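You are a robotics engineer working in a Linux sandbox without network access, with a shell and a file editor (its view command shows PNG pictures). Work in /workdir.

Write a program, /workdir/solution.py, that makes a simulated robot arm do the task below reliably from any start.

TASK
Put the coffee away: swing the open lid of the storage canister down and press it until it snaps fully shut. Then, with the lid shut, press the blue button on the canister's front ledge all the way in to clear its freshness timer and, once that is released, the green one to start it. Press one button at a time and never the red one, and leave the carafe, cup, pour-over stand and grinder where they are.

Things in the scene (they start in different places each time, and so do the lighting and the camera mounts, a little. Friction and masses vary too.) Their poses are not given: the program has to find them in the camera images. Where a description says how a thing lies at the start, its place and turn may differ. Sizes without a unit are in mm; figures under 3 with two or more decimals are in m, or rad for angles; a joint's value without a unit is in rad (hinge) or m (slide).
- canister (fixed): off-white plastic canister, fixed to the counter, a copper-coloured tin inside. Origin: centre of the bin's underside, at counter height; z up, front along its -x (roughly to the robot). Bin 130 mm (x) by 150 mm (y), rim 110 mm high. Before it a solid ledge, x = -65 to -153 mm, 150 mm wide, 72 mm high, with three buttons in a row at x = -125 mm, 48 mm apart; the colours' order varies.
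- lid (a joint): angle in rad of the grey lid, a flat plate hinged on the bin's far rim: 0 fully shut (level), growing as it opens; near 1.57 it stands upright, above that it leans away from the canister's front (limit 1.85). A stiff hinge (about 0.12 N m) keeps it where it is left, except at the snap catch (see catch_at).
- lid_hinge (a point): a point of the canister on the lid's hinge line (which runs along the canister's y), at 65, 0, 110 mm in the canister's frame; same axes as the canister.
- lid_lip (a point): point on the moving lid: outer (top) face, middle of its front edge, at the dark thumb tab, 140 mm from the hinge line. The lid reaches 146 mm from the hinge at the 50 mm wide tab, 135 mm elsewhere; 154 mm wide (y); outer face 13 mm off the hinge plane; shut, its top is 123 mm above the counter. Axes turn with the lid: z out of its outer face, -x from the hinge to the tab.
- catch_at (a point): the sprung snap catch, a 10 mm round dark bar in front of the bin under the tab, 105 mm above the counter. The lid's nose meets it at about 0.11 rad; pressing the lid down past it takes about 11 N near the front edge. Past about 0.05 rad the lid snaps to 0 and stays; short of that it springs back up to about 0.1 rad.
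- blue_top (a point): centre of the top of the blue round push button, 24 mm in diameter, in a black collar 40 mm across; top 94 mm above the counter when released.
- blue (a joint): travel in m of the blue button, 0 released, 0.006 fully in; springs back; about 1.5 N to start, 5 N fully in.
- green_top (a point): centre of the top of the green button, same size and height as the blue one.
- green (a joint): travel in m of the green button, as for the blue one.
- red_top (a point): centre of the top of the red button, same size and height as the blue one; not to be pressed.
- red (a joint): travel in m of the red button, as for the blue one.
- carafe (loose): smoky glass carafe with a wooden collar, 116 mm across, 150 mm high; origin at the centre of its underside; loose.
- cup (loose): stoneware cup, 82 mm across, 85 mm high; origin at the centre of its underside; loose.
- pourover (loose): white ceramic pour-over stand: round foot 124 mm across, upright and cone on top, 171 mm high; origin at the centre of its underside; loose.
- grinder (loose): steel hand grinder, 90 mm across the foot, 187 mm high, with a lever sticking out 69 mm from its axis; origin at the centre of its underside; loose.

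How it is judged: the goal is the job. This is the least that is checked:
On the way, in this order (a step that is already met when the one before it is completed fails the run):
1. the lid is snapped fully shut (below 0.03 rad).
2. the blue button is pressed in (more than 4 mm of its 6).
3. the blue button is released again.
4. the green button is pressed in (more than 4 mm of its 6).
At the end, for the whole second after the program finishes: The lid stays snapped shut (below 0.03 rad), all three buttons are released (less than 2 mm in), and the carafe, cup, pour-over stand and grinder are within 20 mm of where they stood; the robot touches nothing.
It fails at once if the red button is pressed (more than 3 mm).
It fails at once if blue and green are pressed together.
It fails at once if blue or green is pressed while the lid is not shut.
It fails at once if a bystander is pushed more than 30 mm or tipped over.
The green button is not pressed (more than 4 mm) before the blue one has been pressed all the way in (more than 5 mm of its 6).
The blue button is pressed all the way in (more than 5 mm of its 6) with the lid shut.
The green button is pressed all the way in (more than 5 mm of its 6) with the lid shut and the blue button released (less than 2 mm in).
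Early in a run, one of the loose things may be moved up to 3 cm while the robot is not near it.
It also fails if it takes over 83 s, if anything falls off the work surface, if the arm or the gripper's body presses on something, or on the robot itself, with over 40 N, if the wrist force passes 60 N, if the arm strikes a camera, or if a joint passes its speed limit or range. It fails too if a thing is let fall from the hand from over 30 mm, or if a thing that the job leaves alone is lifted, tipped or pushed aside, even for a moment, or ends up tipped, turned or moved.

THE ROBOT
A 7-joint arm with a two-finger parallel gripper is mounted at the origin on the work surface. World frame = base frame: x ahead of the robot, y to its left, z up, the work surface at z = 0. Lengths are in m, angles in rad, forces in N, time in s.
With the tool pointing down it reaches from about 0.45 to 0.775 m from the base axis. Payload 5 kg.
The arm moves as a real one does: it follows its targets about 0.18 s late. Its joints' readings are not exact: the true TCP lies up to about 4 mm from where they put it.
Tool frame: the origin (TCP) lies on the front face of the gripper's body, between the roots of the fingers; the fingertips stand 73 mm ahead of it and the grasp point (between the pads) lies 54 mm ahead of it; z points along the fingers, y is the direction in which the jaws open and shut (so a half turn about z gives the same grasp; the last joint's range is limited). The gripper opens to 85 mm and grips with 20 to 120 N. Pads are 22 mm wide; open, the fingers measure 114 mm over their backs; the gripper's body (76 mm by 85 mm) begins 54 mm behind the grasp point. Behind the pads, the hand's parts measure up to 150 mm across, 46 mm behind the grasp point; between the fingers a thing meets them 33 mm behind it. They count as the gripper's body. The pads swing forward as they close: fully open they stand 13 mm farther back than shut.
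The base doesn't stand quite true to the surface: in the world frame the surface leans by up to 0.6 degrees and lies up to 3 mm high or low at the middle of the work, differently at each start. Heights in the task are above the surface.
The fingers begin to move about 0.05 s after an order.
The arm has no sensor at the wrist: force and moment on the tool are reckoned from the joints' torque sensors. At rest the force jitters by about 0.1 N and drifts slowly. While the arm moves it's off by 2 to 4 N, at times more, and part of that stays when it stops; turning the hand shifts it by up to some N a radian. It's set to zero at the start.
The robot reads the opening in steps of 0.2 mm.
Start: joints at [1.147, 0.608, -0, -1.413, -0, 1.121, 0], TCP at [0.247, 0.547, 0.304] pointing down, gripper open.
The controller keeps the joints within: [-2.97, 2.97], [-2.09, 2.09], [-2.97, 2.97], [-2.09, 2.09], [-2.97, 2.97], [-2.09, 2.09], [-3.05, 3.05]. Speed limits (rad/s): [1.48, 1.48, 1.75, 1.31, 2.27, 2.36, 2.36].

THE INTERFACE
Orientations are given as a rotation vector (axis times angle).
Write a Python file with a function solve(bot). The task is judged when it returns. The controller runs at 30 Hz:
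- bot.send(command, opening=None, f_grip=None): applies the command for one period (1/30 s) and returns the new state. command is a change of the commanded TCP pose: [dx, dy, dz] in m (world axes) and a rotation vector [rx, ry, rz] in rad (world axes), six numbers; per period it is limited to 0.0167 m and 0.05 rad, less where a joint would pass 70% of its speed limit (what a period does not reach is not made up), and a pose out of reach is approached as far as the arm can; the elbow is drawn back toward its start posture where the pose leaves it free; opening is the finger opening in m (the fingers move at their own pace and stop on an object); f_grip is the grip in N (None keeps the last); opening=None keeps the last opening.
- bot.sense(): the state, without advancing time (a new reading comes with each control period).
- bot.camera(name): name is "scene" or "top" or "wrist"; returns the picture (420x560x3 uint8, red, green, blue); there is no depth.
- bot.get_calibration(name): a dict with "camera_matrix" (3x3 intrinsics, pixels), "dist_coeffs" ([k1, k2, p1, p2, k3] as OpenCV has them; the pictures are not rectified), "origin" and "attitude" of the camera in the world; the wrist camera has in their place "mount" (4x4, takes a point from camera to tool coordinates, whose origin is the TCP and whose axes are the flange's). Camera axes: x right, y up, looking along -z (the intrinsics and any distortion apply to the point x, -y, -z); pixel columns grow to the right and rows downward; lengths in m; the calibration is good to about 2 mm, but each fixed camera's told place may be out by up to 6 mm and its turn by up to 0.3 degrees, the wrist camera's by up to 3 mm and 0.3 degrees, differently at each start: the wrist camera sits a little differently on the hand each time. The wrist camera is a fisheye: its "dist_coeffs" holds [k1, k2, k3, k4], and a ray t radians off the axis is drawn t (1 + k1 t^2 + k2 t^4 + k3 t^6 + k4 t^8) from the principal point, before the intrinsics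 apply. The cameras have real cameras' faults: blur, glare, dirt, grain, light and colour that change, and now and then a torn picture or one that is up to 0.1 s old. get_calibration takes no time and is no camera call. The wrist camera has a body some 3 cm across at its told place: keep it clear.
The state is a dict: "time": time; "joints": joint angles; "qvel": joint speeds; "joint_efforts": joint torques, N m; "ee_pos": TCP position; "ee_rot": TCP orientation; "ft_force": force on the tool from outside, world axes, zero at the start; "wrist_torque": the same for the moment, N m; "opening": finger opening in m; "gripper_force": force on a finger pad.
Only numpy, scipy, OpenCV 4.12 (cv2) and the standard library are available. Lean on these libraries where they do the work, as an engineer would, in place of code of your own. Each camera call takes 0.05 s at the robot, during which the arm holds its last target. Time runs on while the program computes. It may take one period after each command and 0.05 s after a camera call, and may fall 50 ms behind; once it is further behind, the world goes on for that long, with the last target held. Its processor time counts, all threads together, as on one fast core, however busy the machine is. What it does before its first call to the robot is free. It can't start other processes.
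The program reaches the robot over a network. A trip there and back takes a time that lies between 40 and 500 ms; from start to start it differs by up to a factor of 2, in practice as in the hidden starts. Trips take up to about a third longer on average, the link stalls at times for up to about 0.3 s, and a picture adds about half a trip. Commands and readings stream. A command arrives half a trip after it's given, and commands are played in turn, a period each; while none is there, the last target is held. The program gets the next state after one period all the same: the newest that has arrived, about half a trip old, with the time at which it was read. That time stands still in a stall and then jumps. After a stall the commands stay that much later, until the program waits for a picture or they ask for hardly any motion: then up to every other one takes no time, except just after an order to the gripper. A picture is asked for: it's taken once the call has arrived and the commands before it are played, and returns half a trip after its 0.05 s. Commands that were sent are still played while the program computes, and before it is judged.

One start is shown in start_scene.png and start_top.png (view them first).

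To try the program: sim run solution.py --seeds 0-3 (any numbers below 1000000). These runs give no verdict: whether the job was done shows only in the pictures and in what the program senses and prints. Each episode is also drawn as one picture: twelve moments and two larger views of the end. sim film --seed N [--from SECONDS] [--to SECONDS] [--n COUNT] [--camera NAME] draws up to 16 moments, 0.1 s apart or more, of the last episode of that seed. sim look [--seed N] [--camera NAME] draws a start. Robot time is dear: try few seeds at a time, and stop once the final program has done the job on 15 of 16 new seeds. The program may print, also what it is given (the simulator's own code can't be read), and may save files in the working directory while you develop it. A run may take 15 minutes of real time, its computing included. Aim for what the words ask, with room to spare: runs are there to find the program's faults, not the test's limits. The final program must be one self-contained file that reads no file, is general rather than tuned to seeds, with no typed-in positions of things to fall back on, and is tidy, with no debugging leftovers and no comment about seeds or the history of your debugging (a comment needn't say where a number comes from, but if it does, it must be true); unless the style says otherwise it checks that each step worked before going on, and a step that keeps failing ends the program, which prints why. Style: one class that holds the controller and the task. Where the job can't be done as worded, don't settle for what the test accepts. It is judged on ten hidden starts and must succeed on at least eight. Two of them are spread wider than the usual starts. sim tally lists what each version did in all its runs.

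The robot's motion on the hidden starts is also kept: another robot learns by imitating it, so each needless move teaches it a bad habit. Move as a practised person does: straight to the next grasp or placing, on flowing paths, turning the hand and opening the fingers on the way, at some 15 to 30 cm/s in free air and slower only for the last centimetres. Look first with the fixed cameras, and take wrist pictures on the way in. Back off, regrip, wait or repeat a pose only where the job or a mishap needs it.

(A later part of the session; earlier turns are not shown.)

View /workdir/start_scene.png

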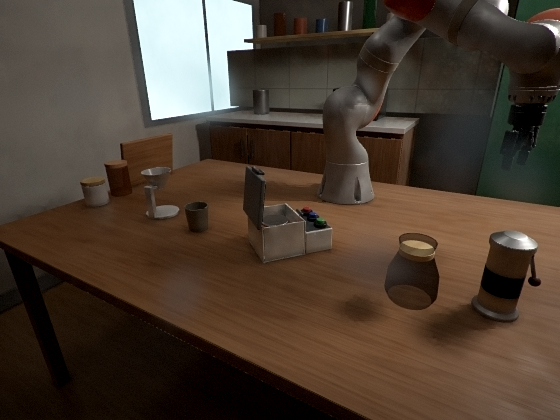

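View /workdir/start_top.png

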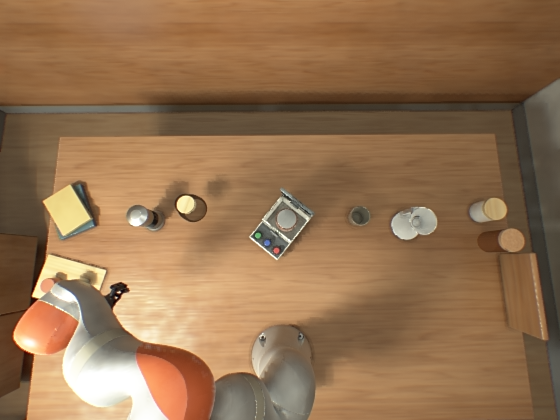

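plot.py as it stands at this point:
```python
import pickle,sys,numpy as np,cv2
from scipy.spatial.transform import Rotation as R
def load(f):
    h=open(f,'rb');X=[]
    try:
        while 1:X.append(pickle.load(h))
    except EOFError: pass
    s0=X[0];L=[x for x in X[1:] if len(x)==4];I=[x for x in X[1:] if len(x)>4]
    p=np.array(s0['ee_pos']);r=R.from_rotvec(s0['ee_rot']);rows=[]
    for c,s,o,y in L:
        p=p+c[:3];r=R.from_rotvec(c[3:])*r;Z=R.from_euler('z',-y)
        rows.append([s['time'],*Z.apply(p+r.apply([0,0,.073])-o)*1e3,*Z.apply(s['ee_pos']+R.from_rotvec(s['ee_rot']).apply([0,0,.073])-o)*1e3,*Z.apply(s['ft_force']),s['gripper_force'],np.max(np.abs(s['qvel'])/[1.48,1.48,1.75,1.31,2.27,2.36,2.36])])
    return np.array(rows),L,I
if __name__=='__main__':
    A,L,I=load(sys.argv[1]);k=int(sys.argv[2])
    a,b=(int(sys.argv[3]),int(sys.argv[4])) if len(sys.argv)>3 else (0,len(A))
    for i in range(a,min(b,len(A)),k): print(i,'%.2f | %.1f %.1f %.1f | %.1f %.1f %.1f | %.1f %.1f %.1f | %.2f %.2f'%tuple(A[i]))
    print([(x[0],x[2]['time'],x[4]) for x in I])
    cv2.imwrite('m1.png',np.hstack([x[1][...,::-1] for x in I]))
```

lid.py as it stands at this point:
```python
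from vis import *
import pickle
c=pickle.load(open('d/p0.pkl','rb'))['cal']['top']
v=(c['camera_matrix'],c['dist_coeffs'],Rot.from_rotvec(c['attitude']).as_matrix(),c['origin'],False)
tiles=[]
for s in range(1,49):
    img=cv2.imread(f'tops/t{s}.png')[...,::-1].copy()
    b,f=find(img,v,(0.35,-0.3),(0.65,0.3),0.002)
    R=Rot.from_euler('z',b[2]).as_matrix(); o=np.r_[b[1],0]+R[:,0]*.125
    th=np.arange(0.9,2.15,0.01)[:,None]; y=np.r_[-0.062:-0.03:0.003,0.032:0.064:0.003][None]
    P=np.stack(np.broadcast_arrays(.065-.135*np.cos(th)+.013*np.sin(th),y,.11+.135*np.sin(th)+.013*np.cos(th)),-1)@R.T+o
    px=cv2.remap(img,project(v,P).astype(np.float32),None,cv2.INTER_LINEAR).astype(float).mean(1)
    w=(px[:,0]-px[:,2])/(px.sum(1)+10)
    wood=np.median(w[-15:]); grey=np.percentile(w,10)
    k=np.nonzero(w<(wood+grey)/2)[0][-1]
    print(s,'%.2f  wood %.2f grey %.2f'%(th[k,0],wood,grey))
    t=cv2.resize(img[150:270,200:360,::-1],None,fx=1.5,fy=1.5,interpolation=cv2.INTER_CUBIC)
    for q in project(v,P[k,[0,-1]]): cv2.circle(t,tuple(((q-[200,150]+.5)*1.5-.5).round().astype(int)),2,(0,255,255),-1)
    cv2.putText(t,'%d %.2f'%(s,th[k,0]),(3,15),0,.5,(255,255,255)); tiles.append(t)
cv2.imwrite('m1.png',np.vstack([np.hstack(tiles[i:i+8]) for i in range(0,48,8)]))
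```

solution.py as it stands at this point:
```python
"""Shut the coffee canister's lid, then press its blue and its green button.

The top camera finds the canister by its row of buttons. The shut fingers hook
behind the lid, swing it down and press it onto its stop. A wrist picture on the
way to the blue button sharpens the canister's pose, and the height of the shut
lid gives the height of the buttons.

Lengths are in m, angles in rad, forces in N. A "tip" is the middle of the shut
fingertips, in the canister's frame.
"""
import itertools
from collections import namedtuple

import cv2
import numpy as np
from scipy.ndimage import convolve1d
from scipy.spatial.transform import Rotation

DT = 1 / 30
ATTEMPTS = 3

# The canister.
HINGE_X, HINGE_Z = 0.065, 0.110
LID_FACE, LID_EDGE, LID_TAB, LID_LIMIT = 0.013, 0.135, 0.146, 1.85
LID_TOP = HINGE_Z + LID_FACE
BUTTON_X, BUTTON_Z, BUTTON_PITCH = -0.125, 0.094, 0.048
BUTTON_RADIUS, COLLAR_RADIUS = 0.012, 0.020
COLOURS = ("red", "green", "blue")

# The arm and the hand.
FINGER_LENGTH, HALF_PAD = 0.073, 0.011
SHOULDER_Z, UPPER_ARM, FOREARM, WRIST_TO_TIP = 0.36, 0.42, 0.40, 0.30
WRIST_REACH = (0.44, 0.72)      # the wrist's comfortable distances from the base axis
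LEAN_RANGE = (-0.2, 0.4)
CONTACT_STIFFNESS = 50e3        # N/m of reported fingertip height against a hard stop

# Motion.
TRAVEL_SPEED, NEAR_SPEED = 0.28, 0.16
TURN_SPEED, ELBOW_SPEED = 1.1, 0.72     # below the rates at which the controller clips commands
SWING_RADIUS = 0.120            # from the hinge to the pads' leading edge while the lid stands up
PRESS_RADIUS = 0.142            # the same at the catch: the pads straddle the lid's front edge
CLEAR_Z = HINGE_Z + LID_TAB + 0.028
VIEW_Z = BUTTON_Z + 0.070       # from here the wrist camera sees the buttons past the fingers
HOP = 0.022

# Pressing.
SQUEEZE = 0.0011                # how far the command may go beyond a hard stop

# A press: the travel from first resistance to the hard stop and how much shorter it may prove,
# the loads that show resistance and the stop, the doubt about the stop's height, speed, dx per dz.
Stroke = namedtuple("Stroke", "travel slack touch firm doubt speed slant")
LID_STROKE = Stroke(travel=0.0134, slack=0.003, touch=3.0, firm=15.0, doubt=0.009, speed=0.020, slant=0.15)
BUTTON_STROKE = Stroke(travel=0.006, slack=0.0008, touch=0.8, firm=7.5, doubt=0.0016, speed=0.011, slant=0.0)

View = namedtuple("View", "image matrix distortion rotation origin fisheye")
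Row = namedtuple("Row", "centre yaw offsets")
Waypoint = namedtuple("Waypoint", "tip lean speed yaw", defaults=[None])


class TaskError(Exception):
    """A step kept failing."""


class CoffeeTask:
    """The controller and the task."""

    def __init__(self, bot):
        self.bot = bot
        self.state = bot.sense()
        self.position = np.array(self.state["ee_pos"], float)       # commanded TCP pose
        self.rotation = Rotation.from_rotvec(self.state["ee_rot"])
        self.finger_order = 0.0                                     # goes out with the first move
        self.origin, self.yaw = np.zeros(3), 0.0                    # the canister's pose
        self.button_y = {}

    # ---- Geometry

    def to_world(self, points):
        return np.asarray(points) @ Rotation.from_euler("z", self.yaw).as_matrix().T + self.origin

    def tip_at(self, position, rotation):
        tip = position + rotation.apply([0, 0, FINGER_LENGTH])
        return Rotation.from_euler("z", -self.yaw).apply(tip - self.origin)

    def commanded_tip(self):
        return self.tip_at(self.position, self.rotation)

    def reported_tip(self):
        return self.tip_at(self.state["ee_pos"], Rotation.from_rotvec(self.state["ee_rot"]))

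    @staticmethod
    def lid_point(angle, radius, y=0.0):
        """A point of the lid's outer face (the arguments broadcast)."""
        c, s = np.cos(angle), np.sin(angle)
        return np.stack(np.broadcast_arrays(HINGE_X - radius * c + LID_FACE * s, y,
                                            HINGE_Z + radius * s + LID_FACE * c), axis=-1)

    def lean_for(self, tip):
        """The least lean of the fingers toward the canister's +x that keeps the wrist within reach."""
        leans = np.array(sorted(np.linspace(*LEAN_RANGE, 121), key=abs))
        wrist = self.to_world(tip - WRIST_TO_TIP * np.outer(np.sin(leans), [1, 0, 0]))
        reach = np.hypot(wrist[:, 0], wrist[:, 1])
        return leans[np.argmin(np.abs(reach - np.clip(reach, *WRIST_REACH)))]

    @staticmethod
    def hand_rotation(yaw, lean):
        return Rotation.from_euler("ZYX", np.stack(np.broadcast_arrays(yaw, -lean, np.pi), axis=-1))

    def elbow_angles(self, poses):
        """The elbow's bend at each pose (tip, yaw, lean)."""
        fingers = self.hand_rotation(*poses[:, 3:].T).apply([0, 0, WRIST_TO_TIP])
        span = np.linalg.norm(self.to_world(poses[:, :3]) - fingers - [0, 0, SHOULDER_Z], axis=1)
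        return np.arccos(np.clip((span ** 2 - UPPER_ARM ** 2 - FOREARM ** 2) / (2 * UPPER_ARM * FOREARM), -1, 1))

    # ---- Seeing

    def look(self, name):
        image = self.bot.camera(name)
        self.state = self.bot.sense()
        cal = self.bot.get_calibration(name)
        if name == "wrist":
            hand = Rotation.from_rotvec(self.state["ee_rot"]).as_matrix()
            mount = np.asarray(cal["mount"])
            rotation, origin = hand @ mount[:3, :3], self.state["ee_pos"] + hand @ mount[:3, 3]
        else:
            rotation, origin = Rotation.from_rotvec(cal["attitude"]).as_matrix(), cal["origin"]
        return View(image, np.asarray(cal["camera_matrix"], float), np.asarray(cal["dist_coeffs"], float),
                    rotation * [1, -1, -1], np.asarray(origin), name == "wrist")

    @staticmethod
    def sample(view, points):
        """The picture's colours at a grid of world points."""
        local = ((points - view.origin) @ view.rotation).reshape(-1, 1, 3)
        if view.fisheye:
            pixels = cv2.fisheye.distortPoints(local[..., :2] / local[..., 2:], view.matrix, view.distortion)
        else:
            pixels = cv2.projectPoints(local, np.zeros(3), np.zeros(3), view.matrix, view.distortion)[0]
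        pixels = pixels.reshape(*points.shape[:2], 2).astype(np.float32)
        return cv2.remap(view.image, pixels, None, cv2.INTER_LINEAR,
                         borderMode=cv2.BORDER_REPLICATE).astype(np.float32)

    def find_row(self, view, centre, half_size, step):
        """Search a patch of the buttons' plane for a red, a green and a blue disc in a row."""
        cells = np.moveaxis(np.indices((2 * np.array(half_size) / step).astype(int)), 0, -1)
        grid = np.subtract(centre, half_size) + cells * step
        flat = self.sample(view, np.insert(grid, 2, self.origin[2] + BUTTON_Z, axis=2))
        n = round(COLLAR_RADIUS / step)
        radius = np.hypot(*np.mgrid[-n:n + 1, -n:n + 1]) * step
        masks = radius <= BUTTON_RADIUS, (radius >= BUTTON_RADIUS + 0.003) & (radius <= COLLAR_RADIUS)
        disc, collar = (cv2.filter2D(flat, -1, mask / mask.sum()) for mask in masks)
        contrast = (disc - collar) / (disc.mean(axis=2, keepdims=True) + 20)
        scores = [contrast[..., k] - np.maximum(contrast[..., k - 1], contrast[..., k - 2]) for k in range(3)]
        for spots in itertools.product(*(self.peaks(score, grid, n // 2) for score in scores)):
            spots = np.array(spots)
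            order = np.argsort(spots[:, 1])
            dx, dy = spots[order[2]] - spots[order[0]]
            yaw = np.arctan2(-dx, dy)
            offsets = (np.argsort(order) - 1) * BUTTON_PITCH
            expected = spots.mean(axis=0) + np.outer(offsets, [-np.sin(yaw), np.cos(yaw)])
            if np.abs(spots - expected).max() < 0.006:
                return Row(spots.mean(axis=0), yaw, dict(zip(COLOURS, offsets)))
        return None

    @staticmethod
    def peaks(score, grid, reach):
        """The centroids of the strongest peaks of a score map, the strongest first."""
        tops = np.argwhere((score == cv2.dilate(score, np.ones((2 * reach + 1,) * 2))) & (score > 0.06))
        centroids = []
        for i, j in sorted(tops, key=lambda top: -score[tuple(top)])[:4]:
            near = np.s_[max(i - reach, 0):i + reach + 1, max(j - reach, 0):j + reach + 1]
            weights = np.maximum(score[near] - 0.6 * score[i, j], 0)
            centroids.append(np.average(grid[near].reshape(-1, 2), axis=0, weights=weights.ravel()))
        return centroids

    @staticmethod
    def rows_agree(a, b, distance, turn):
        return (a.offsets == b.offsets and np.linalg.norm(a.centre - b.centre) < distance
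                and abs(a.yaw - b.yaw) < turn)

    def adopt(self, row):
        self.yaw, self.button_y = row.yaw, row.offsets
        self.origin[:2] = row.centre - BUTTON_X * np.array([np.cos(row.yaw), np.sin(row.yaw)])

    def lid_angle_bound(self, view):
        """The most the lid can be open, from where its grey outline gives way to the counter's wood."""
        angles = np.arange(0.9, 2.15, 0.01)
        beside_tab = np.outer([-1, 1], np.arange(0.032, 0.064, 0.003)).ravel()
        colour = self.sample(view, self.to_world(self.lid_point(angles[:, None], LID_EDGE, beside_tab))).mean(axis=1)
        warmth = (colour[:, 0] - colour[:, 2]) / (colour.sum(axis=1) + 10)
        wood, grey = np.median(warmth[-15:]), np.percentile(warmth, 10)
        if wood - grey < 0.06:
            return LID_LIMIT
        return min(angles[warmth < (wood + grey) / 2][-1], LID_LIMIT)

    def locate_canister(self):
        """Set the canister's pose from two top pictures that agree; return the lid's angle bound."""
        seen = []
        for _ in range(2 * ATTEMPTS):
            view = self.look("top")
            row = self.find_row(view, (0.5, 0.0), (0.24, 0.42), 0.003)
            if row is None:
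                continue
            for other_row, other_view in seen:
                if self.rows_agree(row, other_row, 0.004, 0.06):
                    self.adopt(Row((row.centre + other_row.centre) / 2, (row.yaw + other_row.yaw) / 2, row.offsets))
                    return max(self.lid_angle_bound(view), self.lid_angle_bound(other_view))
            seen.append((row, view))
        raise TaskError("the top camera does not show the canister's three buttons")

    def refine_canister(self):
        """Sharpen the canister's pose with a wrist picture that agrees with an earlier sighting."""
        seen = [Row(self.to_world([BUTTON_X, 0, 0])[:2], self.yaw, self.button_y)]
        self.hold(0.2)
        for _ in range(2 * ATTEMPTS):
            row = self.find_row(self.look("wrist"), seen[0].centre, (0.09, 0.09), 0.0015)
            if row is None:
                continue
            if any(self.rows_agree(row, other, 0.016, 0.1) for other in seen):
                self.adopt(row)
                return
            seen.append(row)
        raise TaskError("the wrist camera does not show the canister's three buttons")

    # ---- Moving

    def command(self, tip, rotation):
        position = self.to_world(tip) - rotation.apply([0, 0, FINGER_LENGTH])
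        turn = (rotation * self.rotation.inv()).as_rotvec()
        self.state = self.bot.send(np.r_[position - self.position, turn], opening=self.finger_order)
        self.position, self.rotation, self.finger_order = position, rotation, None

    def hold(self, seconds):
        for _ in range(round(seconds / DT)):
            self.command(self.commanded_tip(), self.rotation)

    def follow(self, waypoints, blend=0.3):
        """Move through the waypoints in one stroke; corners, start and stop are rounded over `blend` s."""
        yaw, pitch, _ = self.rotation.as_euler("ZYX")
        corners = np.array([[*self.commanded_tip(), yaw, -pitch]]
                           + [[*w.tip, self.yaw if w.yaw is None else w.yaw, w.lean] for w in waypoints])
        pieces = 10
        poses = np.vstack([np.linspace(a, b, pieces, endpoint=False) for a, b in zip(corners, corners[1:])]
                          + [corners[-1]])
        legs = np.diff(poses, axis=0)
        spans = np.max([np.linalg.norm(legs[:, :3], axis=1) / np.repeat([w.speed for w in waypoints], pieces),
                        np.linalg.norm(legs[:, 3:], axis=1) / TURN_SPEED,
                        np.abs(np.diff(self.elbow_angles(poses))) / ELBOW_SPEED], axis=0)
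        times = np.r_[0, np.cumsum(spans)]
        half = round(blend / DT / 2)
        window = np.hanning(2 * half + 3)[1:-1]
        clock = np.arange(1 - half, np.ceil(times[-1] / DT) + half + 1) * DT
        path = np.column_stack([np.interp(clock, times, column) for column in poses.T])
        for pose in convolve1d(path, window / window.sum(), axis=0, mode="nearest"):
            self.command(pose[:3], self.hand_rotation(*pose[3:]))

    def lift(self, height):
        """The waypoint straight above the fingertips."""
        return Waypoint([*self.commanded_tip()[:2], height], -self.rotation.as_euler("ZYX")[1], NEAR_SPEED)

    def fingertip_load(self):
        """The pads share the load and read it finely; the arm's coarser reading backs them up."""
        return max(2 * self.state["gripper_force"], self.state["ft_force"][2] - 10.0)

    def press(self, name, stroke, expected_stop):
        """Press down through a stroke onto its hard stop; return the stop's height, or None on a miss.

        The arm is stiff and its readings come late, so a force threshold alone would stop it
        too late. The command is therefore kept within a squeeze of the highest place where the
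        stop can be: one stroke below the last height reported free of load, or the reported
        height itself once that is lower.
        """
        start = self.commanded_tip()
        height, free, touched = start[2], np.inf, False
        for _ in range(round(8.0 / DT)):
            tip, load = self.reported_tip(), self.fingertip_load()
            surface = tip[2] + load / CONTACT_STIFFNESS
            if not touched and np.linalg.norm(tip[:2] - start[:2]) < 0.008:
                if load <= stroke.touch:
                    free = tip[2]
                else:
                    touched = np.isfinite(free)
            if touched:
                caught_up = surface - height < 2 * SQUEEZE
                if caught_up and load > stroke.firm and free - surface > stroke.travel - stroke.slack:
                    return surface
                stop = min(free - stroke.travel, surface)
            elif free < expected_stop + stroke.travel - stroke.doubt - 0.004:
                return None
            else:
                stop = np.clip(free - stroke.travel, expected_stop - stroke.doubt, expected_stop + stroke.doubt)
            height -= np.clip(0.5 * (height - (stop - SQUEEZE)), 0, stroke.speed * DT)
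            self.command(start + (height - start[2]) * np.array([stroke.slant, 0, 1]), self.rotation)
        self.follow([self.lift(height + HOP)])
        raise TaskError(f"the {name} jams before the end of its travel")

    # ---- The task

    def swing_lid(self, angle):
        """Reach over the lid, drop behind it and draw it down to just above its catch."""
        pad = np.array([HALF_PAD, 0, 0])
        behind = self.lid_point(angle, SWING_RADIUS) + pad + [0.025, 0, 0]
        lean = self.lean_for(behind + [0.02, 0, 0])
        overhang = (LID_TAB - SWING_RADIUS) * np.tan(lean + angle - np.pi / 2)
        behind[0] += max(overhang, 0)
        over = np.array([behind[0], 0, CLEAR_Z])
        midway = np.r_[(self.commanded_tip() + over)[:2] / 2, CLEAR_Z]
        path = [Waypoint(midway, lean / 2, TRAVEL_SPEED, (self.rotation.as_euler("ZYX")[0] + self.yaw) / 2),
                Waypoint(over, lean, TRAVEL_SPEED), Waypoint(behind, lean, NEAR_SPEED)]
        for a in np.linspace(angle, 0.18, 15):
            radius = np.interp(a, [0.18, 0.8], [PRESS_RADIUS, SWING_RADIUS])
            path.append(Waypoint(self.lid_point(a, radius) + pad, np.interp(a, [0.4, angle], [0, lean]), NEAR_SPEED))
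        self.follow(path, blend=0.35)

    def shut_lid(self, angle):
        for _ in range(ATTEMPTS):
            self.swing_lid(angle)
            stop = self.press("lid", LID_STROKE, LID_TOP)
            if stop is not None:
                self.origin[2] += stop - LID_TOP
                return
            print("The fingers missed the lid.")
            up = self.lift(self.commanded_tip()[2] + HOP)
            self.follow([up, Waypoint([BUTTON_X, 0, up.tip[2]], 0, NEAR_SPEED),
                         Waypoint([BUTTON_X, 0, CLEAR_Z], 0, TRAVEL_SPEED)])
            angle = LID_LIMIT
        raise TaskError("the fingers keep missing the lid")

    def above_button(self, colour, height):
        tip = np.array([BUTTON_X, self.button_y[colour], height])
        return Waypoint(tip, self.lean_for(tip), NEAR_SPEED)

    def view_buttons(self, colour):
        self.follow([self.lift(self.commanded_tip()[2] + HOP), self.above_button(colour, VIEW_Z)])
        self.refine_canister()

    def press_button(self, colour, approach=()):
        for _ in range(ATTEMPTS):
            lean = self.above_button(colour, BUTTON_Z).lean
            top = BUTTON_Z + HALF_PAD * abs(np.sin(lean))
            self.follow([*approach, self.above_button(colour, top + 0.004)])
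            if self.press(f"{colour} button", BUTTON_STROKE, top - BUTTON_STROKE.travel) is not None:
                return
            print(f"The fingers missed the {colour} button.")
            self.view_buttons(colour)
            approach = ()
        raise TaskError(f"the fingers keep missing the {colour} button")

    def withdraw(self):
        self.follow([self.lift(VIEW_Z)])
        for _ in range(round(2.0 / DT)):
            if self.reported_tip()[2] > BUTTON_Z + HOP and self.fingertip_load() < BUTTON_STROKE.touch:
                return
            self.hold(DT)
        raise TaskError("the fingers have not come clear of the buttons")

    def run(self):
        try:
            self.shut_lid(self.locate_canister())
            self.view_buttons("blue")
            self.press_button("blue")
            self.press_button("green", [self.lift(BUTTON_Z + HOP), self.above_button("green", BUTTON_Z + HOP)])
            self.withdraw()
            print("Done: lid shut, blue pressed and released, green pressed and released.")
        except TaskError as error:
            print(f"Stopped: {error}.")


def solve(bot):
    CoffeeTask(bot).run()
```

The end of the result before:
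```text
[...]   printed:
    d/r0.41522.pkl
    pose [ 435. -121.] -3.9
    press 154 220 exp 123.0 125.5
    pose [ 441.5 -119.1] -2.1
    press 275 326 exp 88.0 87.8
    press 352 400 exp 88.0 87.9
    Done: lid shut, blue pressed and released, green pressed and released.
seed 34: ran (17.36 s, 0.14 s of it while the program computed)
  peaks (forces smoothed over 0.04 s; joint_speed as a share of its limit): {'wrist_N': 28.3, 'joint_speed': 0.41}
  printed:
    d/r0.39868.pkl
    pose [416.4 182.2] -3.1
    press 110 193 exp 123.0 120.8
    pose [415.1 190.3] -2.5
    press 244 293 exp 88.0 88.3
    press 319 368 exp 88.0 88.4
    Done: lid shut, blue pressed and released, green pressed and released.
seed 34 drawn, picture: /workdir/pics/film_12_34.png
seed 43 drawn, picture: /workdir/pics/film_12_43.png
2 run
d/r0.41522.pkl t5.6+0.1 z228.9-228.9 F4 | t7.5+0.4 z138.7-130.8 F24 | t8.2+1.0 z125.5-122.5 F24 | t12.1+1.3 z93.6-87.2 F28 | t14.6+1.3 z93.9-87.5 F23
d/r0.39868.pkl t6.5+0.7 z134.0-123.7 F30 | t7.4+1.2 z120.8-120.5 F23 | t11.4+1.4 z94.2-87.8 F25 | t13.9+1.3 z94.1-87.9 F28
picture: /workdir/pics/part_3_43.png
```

```bash
cd /workdir; python3 - <<'E'
from plot import *
A,L,I=load('d/r0.42233.pkl'); print(I[2][5:],A[-1])
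cv2.imwrite('m1.png',np.hstack([I[i][1][...,::-1] for i in (0,2,5)]))
E
```

View /workdir/m1.png

View /workdir/pics/part_3_43.png

```text
(array([ 0.65526154, -0.02315503,  0.0014453 ]), np.float64(-0.3203205920187872), {'red': np.float64(0.0), 'green': np.float64(0.048), 'blue': np.float64(-0.048)}) [  14.7167     -125.          -48.          164.         -111.32070633
  -37.29385641  159.57697551   -2.86691939   -0.32652697    0.1774003
    0.            0.27419767]
```

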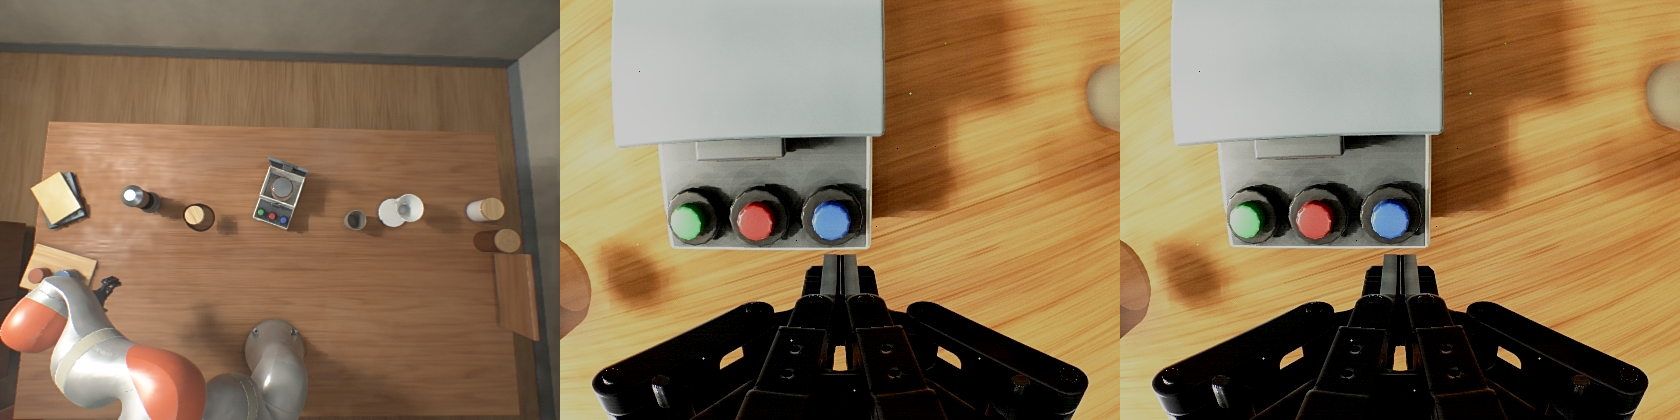

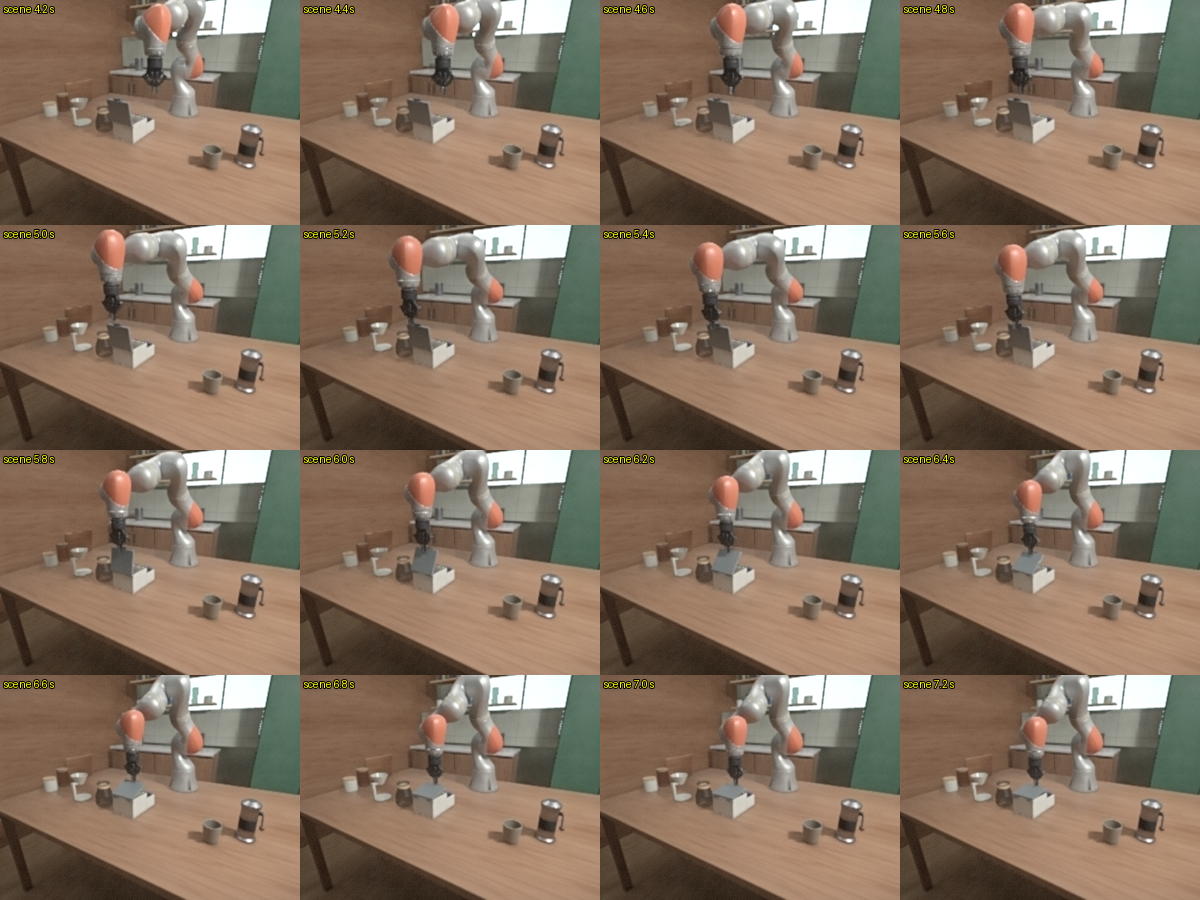

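```bash
cd /workdir; cat > offl.py <<'E'
from plot import *
import solution as S, glob
def mk(x):
    class B:
        camera=lambda s,n:x[1]
        sense=lambda s:x[2]
        get_calibration=lambda s,n:x[3]
    t=S.CoffeeTask(B()); t.origin=x[5].copy(); t.yaw=x[6]; t.button_y=x[7]; return t,t.look(x[0])
if __name__=='__main__':
  A,L,I=load('d/r0.42233.pkl'); t,v=mk(I[2]); ims=[]
  op=t.peaks
  def pk(s,g,r):
    o=op(s,g,r); print(np.round(o,4).tolist(),s.max()); ims.append(cv2.resize(np.clip(s[::-1,::-1]*500,0,255).astype('u1'),None,fx=4,fy=4)); return o
  t.peaks=pk; print(t.find_row(v,t.to_world([-.125,0,0])[:2],(.09,.09),.0015)); cv2.imwrite('m1.png',np.hstack(ims))
E
python3 offl.py
```

View /workdir/m1.png

```text
[[0.5395, 0.0169], [0.553, -0.0726], [0.4502, 0.0759], [0.5032, 0.0009]] 0.6962679
[[0.554, 0.0566], [0.5353, -0.0052], [0.5153, 0.0237]] 0.19771925
[[0.474, 0.0466], [0.4497, -0.0319], [0.4674, 0.0789], [0.4671, 0.0083]] 1.2198114
None
```

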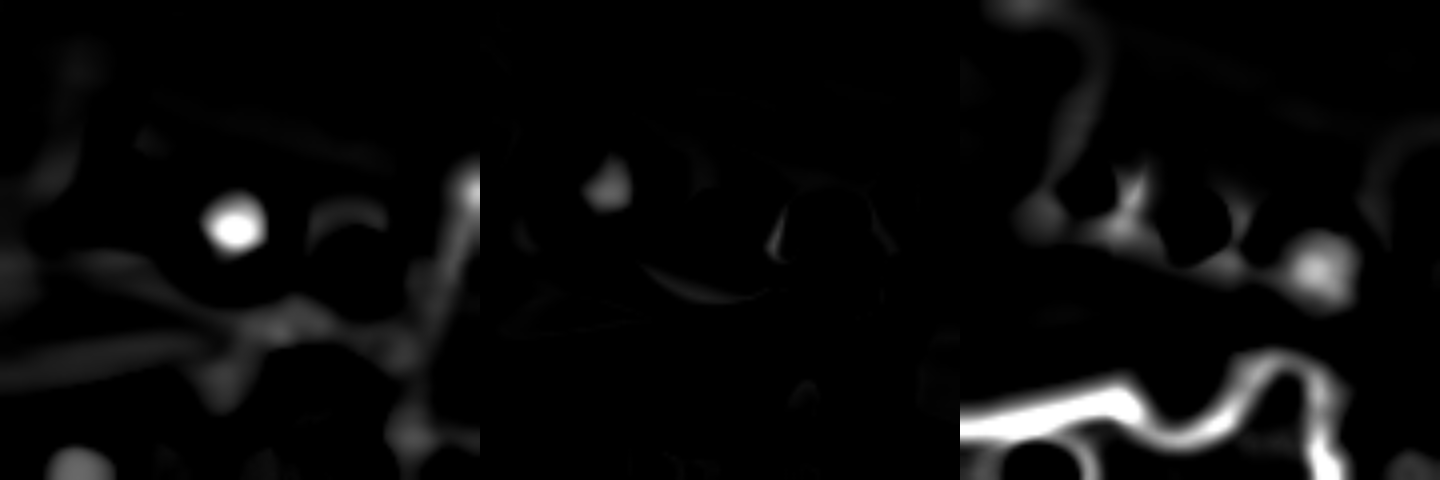

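```bash
cd /workdir; cp solution.py old.py; python3 - <<'E'
s=open('solution.py').read()
a=s.index("    def find_row(");b=s.index("    @staticmethod\n    def rows_agree")
s=s[:a]+'''    @staticmethod
    def cap_scores(flat, step):
        """Per colour, how much each cell of a plan view looks like a bright cap of it in a dark collar."""
        n = round(COLLAR_RADIUS / step)
        radius = np.hypot(*np.mgrid[-n:n + 1, -n:n + 1]) * step
        masks = radius <= BUTTON_RADIUS, (radius >= BUTTON_RADIUS + 0.003) & (radius <= COLLAR_RADIUS)
        cap, collar = (cv2.filter2D(flat, -1, mask / mask.sum()) for mask in masks)
        bright = np.moveaxis((cap - collar) / (cap.mean(axis=2, keepdims=True) + 20), 2, 0)
        hue = bright - np.maximum(np.roll(bright, 1, axis=0), np.roll(bright, 2, axis=0))
        return np.maximum(np.minimum(hue, bright) + 0.15 * bright, 0)

    def find_row(self, view, centre, half_size, step):
        """Fit the row of three buttons within a patch of the plane of their tops; None if it is not there."""
        corner = np.subtract(centre, half_size)
        grid = corner + step * np.moveaxis(np.indices((2 * np.array(half_size) / step).astype(int)), 0, -1)
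        scores = self.cap_scores(self.sample(view, np.insert(grid, 2, self.origin[2] + BUTTON_Z, axis=2)), step)

        def caps(i, j, yaw, offsets):
            return np.array([map_coordinates(score, [i - np.sin(yaw) * y / step, j + np.cos(yaw) * y / step], order=1)
                             for score, y in zip(scores, offsets)])

        best = scores.max(axis=0)
        middles = np.argwhere((best == maximum_filter(best, 3)) & (best > MIN_CAP_SCORE))
        if not len(middles):
            return None
        trials = np.array([(i, j, yaw) for i, j in middles for yaw in np.linspace(-1.4, 1.4, 57)])
        orders = list(itertools.permutations([-BUTTON_PITCH, 0.0, BUTTON_PITCH]))
        fits = np.array([np.sqrt(caps(*trials.T, order)).sum(axis=0) for order in orders])
        order, trial = np.unravel_index(fits.argmax(), fits.shape)
        offsets, guess = orders[order], trials[trial]
        pose = minimize(lambda p: -caps(*p[:, None], offsets).sum(), guess, method="Nelder-Mead",
                        options={"initial_simplex": guess + np.diag([1, 1, 0.03, 0])[:, :3], "xatol": 0.005}).x
        weakest, second, _ = np.sort(caps(*pose[:, None], offsets).ravel())
        if weakest < MIN_CAP_SCORE or second < 3 * MIN_CAP_SCORE:
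            return None
        return Row(corner + step * pose[:2], pose[2], dict(zip(COLOURS, offsets)))

'''+s[b:]
s=s.replace("from scipy.ndimage import convolve1d\n","from scipy.ndimage import convolve1d, map_coordinates, maximum_filter\nfrom scipy.optimize import minimize\n")
s=s.replace('COLOURS = ("red", "green", "blue")\n','COLOURS = ("red", "green", "blue")\nMIN_CAP_SCORE = 0.06            # low enough for a cap that glare has bleached\n')
open('solution.py','w').write(s)
E
for s in $(seq 49 110); do f=$(sim look --seed $s --camera top | awk '{print $2}'); mv $f tops/t$s.png; done
cat > t2.py <<'E'
from offl import *
import old,time
np.set_printoptions(precision=3,suppress=True)
def caps(t,v,r):
    c=r.centre; g=np.array([[c+y*np.array([-np.sin(r.yaw),np.cos(r.yaw)]) for y in r.offsets.values()]])[0]
    out=[]
    for k,p in enumerate(g):
        grid=p+.002*np.moveaxis(np.mgrid[-12:13,-12:13],0,-1)
        out.append(t.cap_scores(t.sample(v,np.insert(grid,2,.094+t.origin[2],axis=2)),.002)[k,12,12])
    return np.array(out)
def cmp(t,v,*a):
    t0=time.process_time(); r=t.find_row(v,*a); dt=time.process_time()-t0
    o=old.CoffeeTask(t.bot); o.origin=t.origin; q=o.find_row(v,*a)
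    return r,(None if r is None or q is None else (np.linalg.norm(r.centre-q.centre)*1e3,np.degrees(r.yaw-q.yaw),r.offsets==q.offsets)),dt
for f in sorted(glob.glob('d/r*.pkl')):
    A,L,I=load(f)
    for x in I[1:3]:
        t,v=mk(x)
        a=((.5,0),(.24,.42),.003) if x[0]=='top' else (t.to_world([-.125,0,0])[:2],(.09,.09),.0015)
        r,d,dt=cmp(t,v,*a); print(f,x[0],r.centre,round(np.degrees(r.yaw),1),d and np.array(d),caps(t,v,r),round(dt,3))
x=list(I[0]); D=[];C=[];bad=0;ws=[];G=[]
for s in range(1,111):
    x[1]=cv2.imread(f'tops/t{s}.png')[...,::-1].copy(); t,v=mk(x); a=((.5,0),(.24,.42),.003)
    r,d,dt=cmp(t,v,*a)
    if d is None: print(s,r,d); continue
    D.append(d);C.append(caps(t,v,r)); t.adopt(r); G.append([*r.centre,r.yaw,t.lid_angle_bound(v)])
    # bleach one cap, then hide all
    for k,(c,y) in enumerate(r.offsets.items()):
        p=t.to_world([-.125,y,.094]); l=(p-v.origin)@v.rotation; u=(v.matrix@(l/l[2]))[:2]
        im=x[1].copy(); cv2.circle(im,tuple((u*16).round().astype(int)),46,(190,190,190),-1,cv2.LINE_AA,4)
        q=t.find_row(v._replace(image=im),*a); ws.append(0 if q is None else 1 if t.rows_agree(q,r,.004,.06) else 2)
    p=t.to_world([-.125,0,.094]); l=(p-v.origin)@v.rotation; u=(v.matrix@(l/l[2]))[:2]
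    im=x[1].copy(); cv2.circle(im,tuple(u.astype(int)),19,(50,50,50),-1); bad+=t.find_row(v._replace(image=im),*a) is not None
D=np.array(D);print(np.abs(D).max(0),D.std(0),D[:,2].min(),np.min(C,0),'bleached none/ok/wrong',np.bincount(ws),'false',bad,np.min(G,0),np.max(G,0))
E
python3 t2.py
```

```text
d/r0.37562.pkl top [0.398 0.189] 0.0 [0.79  1.728 1.   ] [0.654 0.379 0.458] 0.241
d/r0.37562.pkl wrist [0.398 0.191] -1.8 [1.501 1.362 1.   ] [0.589 0.442 0.657] 0.08
d/r0.39232.pkl top [ 0.463 -0.072] -9.0 [0.394 0.543 1.   ] [0.513 0.168 0.376] 0.262
d/r0.39232.pkl wrist [ 0.464 -0.072] -8.1 [0.793 0.127 1.   ] [0.986 0.542 0.735] 0.079
d/r0.39508.pkl top [0.545 0.049] -25.9 [0.306 0.38  1.   ] [0.633 0.34  0.479] 0.19
d/r0.39508.pkl wrist [0.55 0.05] -25.0 [ 1.208 -0.11   1.   ] [1.472 0.697 1.046] 0.077
d/r0.39630.pkl top [ 0.47  -0.002] 10.8 [0.088 0.837 1.   ] [0.644 0.39  0.419] 0.197
d/r0.39630.pkl wrist [0.471 0.   ] 9.9 [1.287 0.815 1.   ] [0.906 0.65  0.774] 0.08
d/r0.39868.pkl top [0.416 0.183] -3.6 [ 0.844 -0.422  1.   ] [0.649 0.356 0.298] 0.229
d/r0.39868.pkl wrist [0.416 0.19 ] -2.7 [ 0.782 -0.153  1.   ] [1.403 0.674 0.915] 0.092
d/r0.41110.pkl top [0.516 0.042] -51.3 [0.276 0.22  1.   ] [0.643 0.311 0.387] 0.229
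d/r0.41110.pkl wrist [0.528 0.048] -51.3 [ 1.166 -0.616  1.   ] [0.803 0.389 0.415] 0.085
d/r0.41522.pkl top [ 0.434 -0.12 ] -3.6 [1.367 0.376 1.   ] [0.661 0.38  0.453] 0.221
d/r0.41522.pkl wrist [ 0.442 -0.118] -3.0 [ 1.221 -0.875  1.   ] [1.21  0.584 0.707] 0.087
d/r0.42233.pkl top [0.536 0.016] -18.2 [0.848 0.16  1.   ] [0.664 0.342 0.445] 0.211
d/r0.42233.pkl wrist [0.54  0.016] -18.2 None [0.804 0.195 0.49 ] 0.083
88 None None
[1.86  1.936 1.   ] [0.395 0.813 0.   ] 1.0 [0.36  0.162 0.297] bleached none/ok/wrong [210 109   8] false 0 [ 0.395 -0.24  -0.855  1.23 ] [0.57  0.193 0.896 1.76 ]
```

```bash
cd /workdir; python3 - <<'E'
import cv2,numpy as np
im=cv2.imread('tops/t88.png'); cv2.imwrite('m1.png',np.hstack([im,cv2.resize(im[160:280,200:360],None,fx=3.5,fy=3.5)]))
E
```

View /workdir/m1.png

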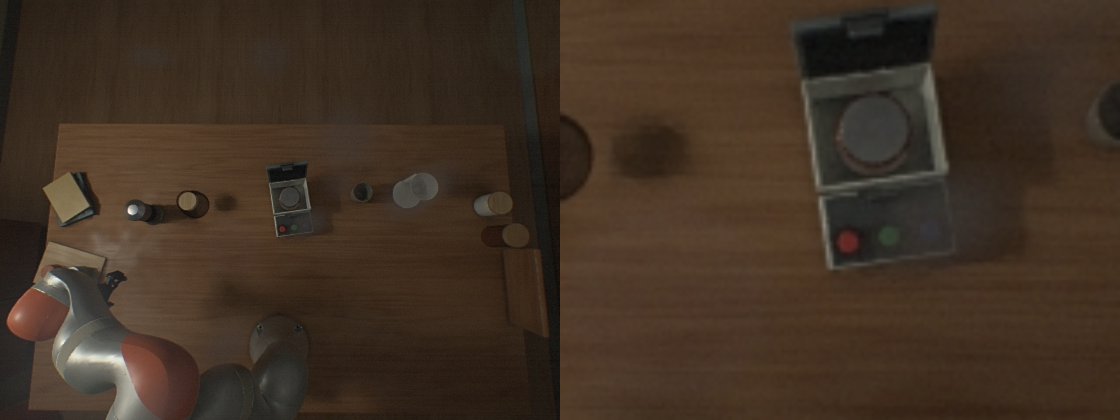

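```bash
cd /workdir; python3 - <<'E'
s=open('solution.py').read()
a=s.index("    def find_row(");b=s.index("    @staticmethod\n    def rows_agree")
s=s[:a]+'''    @staticmethod
    def rim_score(flat, step):
        """How much each cell of a plan view looks like a thin white line."""
        pale = flat.min(axis=2)
        fine, coarse = (cv2.GaussianBlur(pale, None, sigma / step) for sigma in (0.002, 0.007))
        return np.clip((fine - coarse) / (coarse + 20), 0, 0.25)

    def find_row(self, view, centre, half_size, step, rim, orders):
        """Fit the row of buttons and the given rim points in a patch of the plane of the buttons' tops.

        Two plain caps are enough, as dirt or glare may hide the third. Returns None if there is no fit.
        """
        corner, plane = np.subtract(centre, half_size), self.origin[2] + BUTTON_Z
        grid = corner + step * np.moveaxis(np.indices((2 * np.array(half_size) / step).astype(int)), 0, -1)
        flat = self.sample(view, np.insert(grid, 2, plane, axis=2))
        cap_maps, rim_map = self.cap_scores(flat, step), self.rim_score(flat, step)

        def read(score, poses, points):
            """The score where the camera sees canister points, for each pose (row's x, row's y, yaw)."""
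            x, y, z = (points - [BUTTON_X, 0, 0]).T[:, :, None]
            c, s = np.cos(poses[:, 2]), np.sin(poses[:, 2])
            world = np.stack([poses[:, 0] + c * x - s * y, poses[:, 1] + s * x + c * y], axis=-1)
            scale = (view.origin[2] - plane) / (view.origin[2] - self.origin[2] - z[..., None])
            cells = (view.origin[:2] + (world - view.origin[:2]) * scale - corner) / step
            return map_coordinates(score, np.moveaxis(cells, -1, 0), order=1).mean(axis=0)

        def caps(poses, offsets):
            return np.array([read(score, poses, np.array([[BUTTON_X, y, BUTTON_Z]]))
                             for score, y in zip(cap_maps, offsets)])

        def fit(poses, offsets):
            return np.sqrt(caps(poses, offsets) + 0.05).sum(axis=0) + 4 * read(rim_map, poses, rim)

        best = cap_maps.max(axis=0)
        peaks = best == maximum_filter(best, 5)
        spots = grid[peaks][np.argsort(-best[peaks])[:10]]
        trials = np.array([(x + offset * np.sin(yaw), y - offset * np.cos(yaw), yaw)
                           for x, y in spots for offset in ROW for yaw in np.linspace(-1.4, 1.4, 57)])
        fits = np.array([fit(trials, order) for order in orders])
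        order, trial = np.unravel_index(fits.argmax(), fits.shape)
        offsets, simplex = orders[order], trials[trial] + np.diag([step, step, 0.03, 0])[:, :3]
        pose = minimize(lambda p: -fit(p[None], offsets)[0], simplex[-1], method="Nelder-Mead",
                        options={"initial_simplex": simplex, "xatol": 2e-4, "fatol": 1e-3}).x
        if np.median(caps(pose[None], offsets)) < MIN_CAP_SCORE or read(rim_map, pose[None], rim)[0] < MIN_RIM_SCORE:
            return None
        return Row(pose[:2], pose[2], dict(zip(COLOURS, offsets)))

'''+s[b:]
s=s.replace('MIN_CAP_SCORE = 0.06            # low enough for a cap that glare has bleached\n','''ROW = (-BUTTON_PITCH, 0.0, BUTTON_PITCH)
# Points along the white edges round the ledge and along the bin's rim.
LEDGE_RIM = np.vstack([np.linspace([-0.152, -0.07, 0.072], [-0.152, 0.07, 0.072], 12)]
                      + [np.linspace([-0.15, y, 0.072], [-0.09, y, 0.072], 6) for y in (-0.074, 0.074)])
BIN_RIM = np.vstack([np.linspace([-0.063, -0.07, HINGE_Z], [-0.063, 0.07, HINGE_Z], 8)]
                    + [np.linspace([-0.06, y, HINGE_Z], [0.04, y, HINGE_Z], 10) for y in (-0.073, 0.073)])
MIN_CAP_SCORE, MIN_RIM_SCORE = 0.08, 0.0
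''')
s=s.replace('self.find_row(view, (0.5, 0.0), (0.24, 0.42), 0.003)','''self.find_row(view, (0.53, 0.0), (0.27, 0.42), 0.003, np.vstack([LEDGE_RIM, BIN_RIM]),
                                list(itertools.permutations(ROW)))''')
s=s.replace('self.find_row(self.look("wrist"), seen[0].centre, (0.09, 0.09), 0.0015)','''self.find_row(self.look("wrist"), seen[0].centre, (0.1, 0.1), 0.0015, LEDGE_RIM,
                                [tuple(self.button_y.values())])''')
open('solution.py','w').write(s)
E
cat > t2.py <<'E'
from offl import *
import old,time,itertools,types
src=open('solution.py').read().replace("        if np.median(caps(","        self.q=np.r_[caps(pose[None], offsets).ravel(),read(rim_map, pose[None], rim)]\n        if np.median(caps(")
exec(src,S.__dict__)
np.set_printoptions(precision=3,suppress=True)
TOP=((.53,0),(.27,.42),.003,np.vstack([S.LEDGE_RIM,S.BIN_RIM]),list(itertools.permutations(S.ROW)))
rng=np.random.default_rng(0)
def smudge(im,u,sig,col,a):
    yy,xx=np.indices(im.shape[:2]); w=np.minimum(1,a*np.exp(-((xx-u[0])**2+(yy-u[1])**2)/2/sig**2))[...,None]
    return (im*(1-w)+w*np.array(col)).astype('u1')
def cmp(t,v,*a):
    t0=time.process_time(); r=t.find_row(v,*a); dt=time.process_time()-t0
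    o=old.CoffeeTask(t.bot); o.origin=t.origin; q=o.find_row(v,*a[:3])
    return r,(None if r is None or q is None else (np.linalg.norm(r.centre-q.centre)*1e3,np.degrees(r.yaw-q.yaw),r.offsets==q.offsets)),dt
def pix(t,v,y):
    l=(t.to_world([-.125,y,.094])-v.origin)@v.rotation
    return cv2.fisheye.distortPoints((l[:2]/l[2])[None,None],v.matrix,v.distortion)[0,0] if v.fisheye else (v.matrix@(l/l[2]))[:2]
for f in sorted(glob.glob('d/r*.pkl'))[:10]:
    A,L,I=load(f); t,v=mk(I[2])
    a=(t.to_world([-.125,0,0])[:2],(.1,.1),.0015,S.LEDGE_RIM,[tuple(t.button_y.values())])
    r,d,dt=cmp(t,v,*a); q=t.q; t.adopt(r); e=[]
    for y in S.ROW:
        k=t.find_row(v._replace(image=smudge(v.image,pix(t,v,y),25,(120,120,120),1.3)),*a); e.append(k and round(np.linalg.norm(k.centre-r.centre)*1e3,1))
    print(f,r.centre,round(np.degrees(r.yaw),1),d and np.array(d),q,round(dt,3),np.array(e))
x=list(I[0]); D=[];C=[];bad=[];ws=[];E=[];W=[]
for s in range(1,111):
    x[1]=cv2.imread(f'tops/t{s}.png')[...,::-1].copy(); t,v=mk(x); a=TOP
    r,d,dt=cmp(t,v,*a)
    if d is None: print(s,r,t.q); continue
    D.append(d);C.append(t.q); t.adopt(r)
    for y in S.ROW:
        g=x[1].mean()*rng.uniform(.5,1.8)
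        q=t.find_row(v._replace(image=smudge(x[1],pix(t,v,y),rng.uniform(5,11),(g,g,g*1.05),rng.uniform(.9,1.3))),*a)
        ws.append(0 if q is None else 1 if t.rows_agree(q,r,.006,.08) else 2)
        if ws[-1]==1:E.append(t.q[3])
        if ws[-1]==2:W.append((s,t.q,q.centre-r.centre,q.yaw-r.yaw))
    if t.find_row(v._replace(image=smudge(x[1],pix(t,v,0),14,(50,50,50),3)),*a): bad.append(t.q)
D=np.array(D);print(dt,np.abs(D).max(0),D.std(0),D[:,2].min(),np.min(C,0),'smudged none/ok/wrong',np.bincount(ws),min(E),'false',len(bad),bad and np.max(bad,0));print(*W,sep='\n')
E
python3 t2.py
```

```text
d/r0.37562.pkl [0.396 0.193] -1.6 [3.112 1.542 1.   ] [0.527 0.41  0.652 0.169] 0.083 [0.2 0.  0.1]
d/r0.39232.pkl [ 0.464 -0.07 ] -8.3 [ 0.909 -0.016  1.   ] [0.913 0.566 0.726 0.215] 0.072 [0.7 0.1 0.2]
d/r0.39508.pkl [0.549 0.05 ] -25.1 [ 0.41  -0.317  1.   ] [1.443 0.721 1.054 0.224] 0.07 [0.3 0.1 0.1]
d/r0.39630.pkl [0.469 0.003] 10.3 [1.435 1.22  1.   ] [0.817 0.629 0.795 0.218] 0.067 [0.3 0.3 0.3]
d/r0.39868.pkl [0.415 0.191] -2.6 [ 0.785 -0.009  1.   ] [1.375 0.641 0.889 0.227] 0.117 [0.6 0.1 0.1]
d/r0.41110.pkl [0.527 0.049] -50.5 [2.874 0.067 1.   ] [0.796 0.373 0.39  0.171] 0.074 [0.1 0.3 0.8]
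d/r0.41522.pkl [ 0.441 -0.12 ] -3.5 [ 0.619 -1.331  1.   ] [1.1   0.579 0.745 0.219] 0.074 [0.1 0.1 0.4]
d/r0.42233.pkl [0.54  0.019] -17.0 None [0.779 0.153 0.495 0.17 ] 0.066 [0.5 0.1 1.4]
88 Row(centre=array([ 0.493, -0.072]), yaw=np.float64(0.16227906020068672), offsets={'red': 0.048, 'green': 0.0, 'blue': -0.048}) [0.586 0.151 0.083 0.172]
0.19408470000001898 [1.568 1.445 1.   ] [0.342 0.393 0.   ] 1.0 [0.35  0.15  0.282 0.126] smudged none/ok/wrong [  3 323   1] 0.0866382 false 14 [0.125 0.047 0.168 0.04 ]
(11, array([0.044, 0.188, 0.208, 0.042], dtype=float32), array([ 0.015, -0.   ]), np.float64(0.3671323145243638))
```

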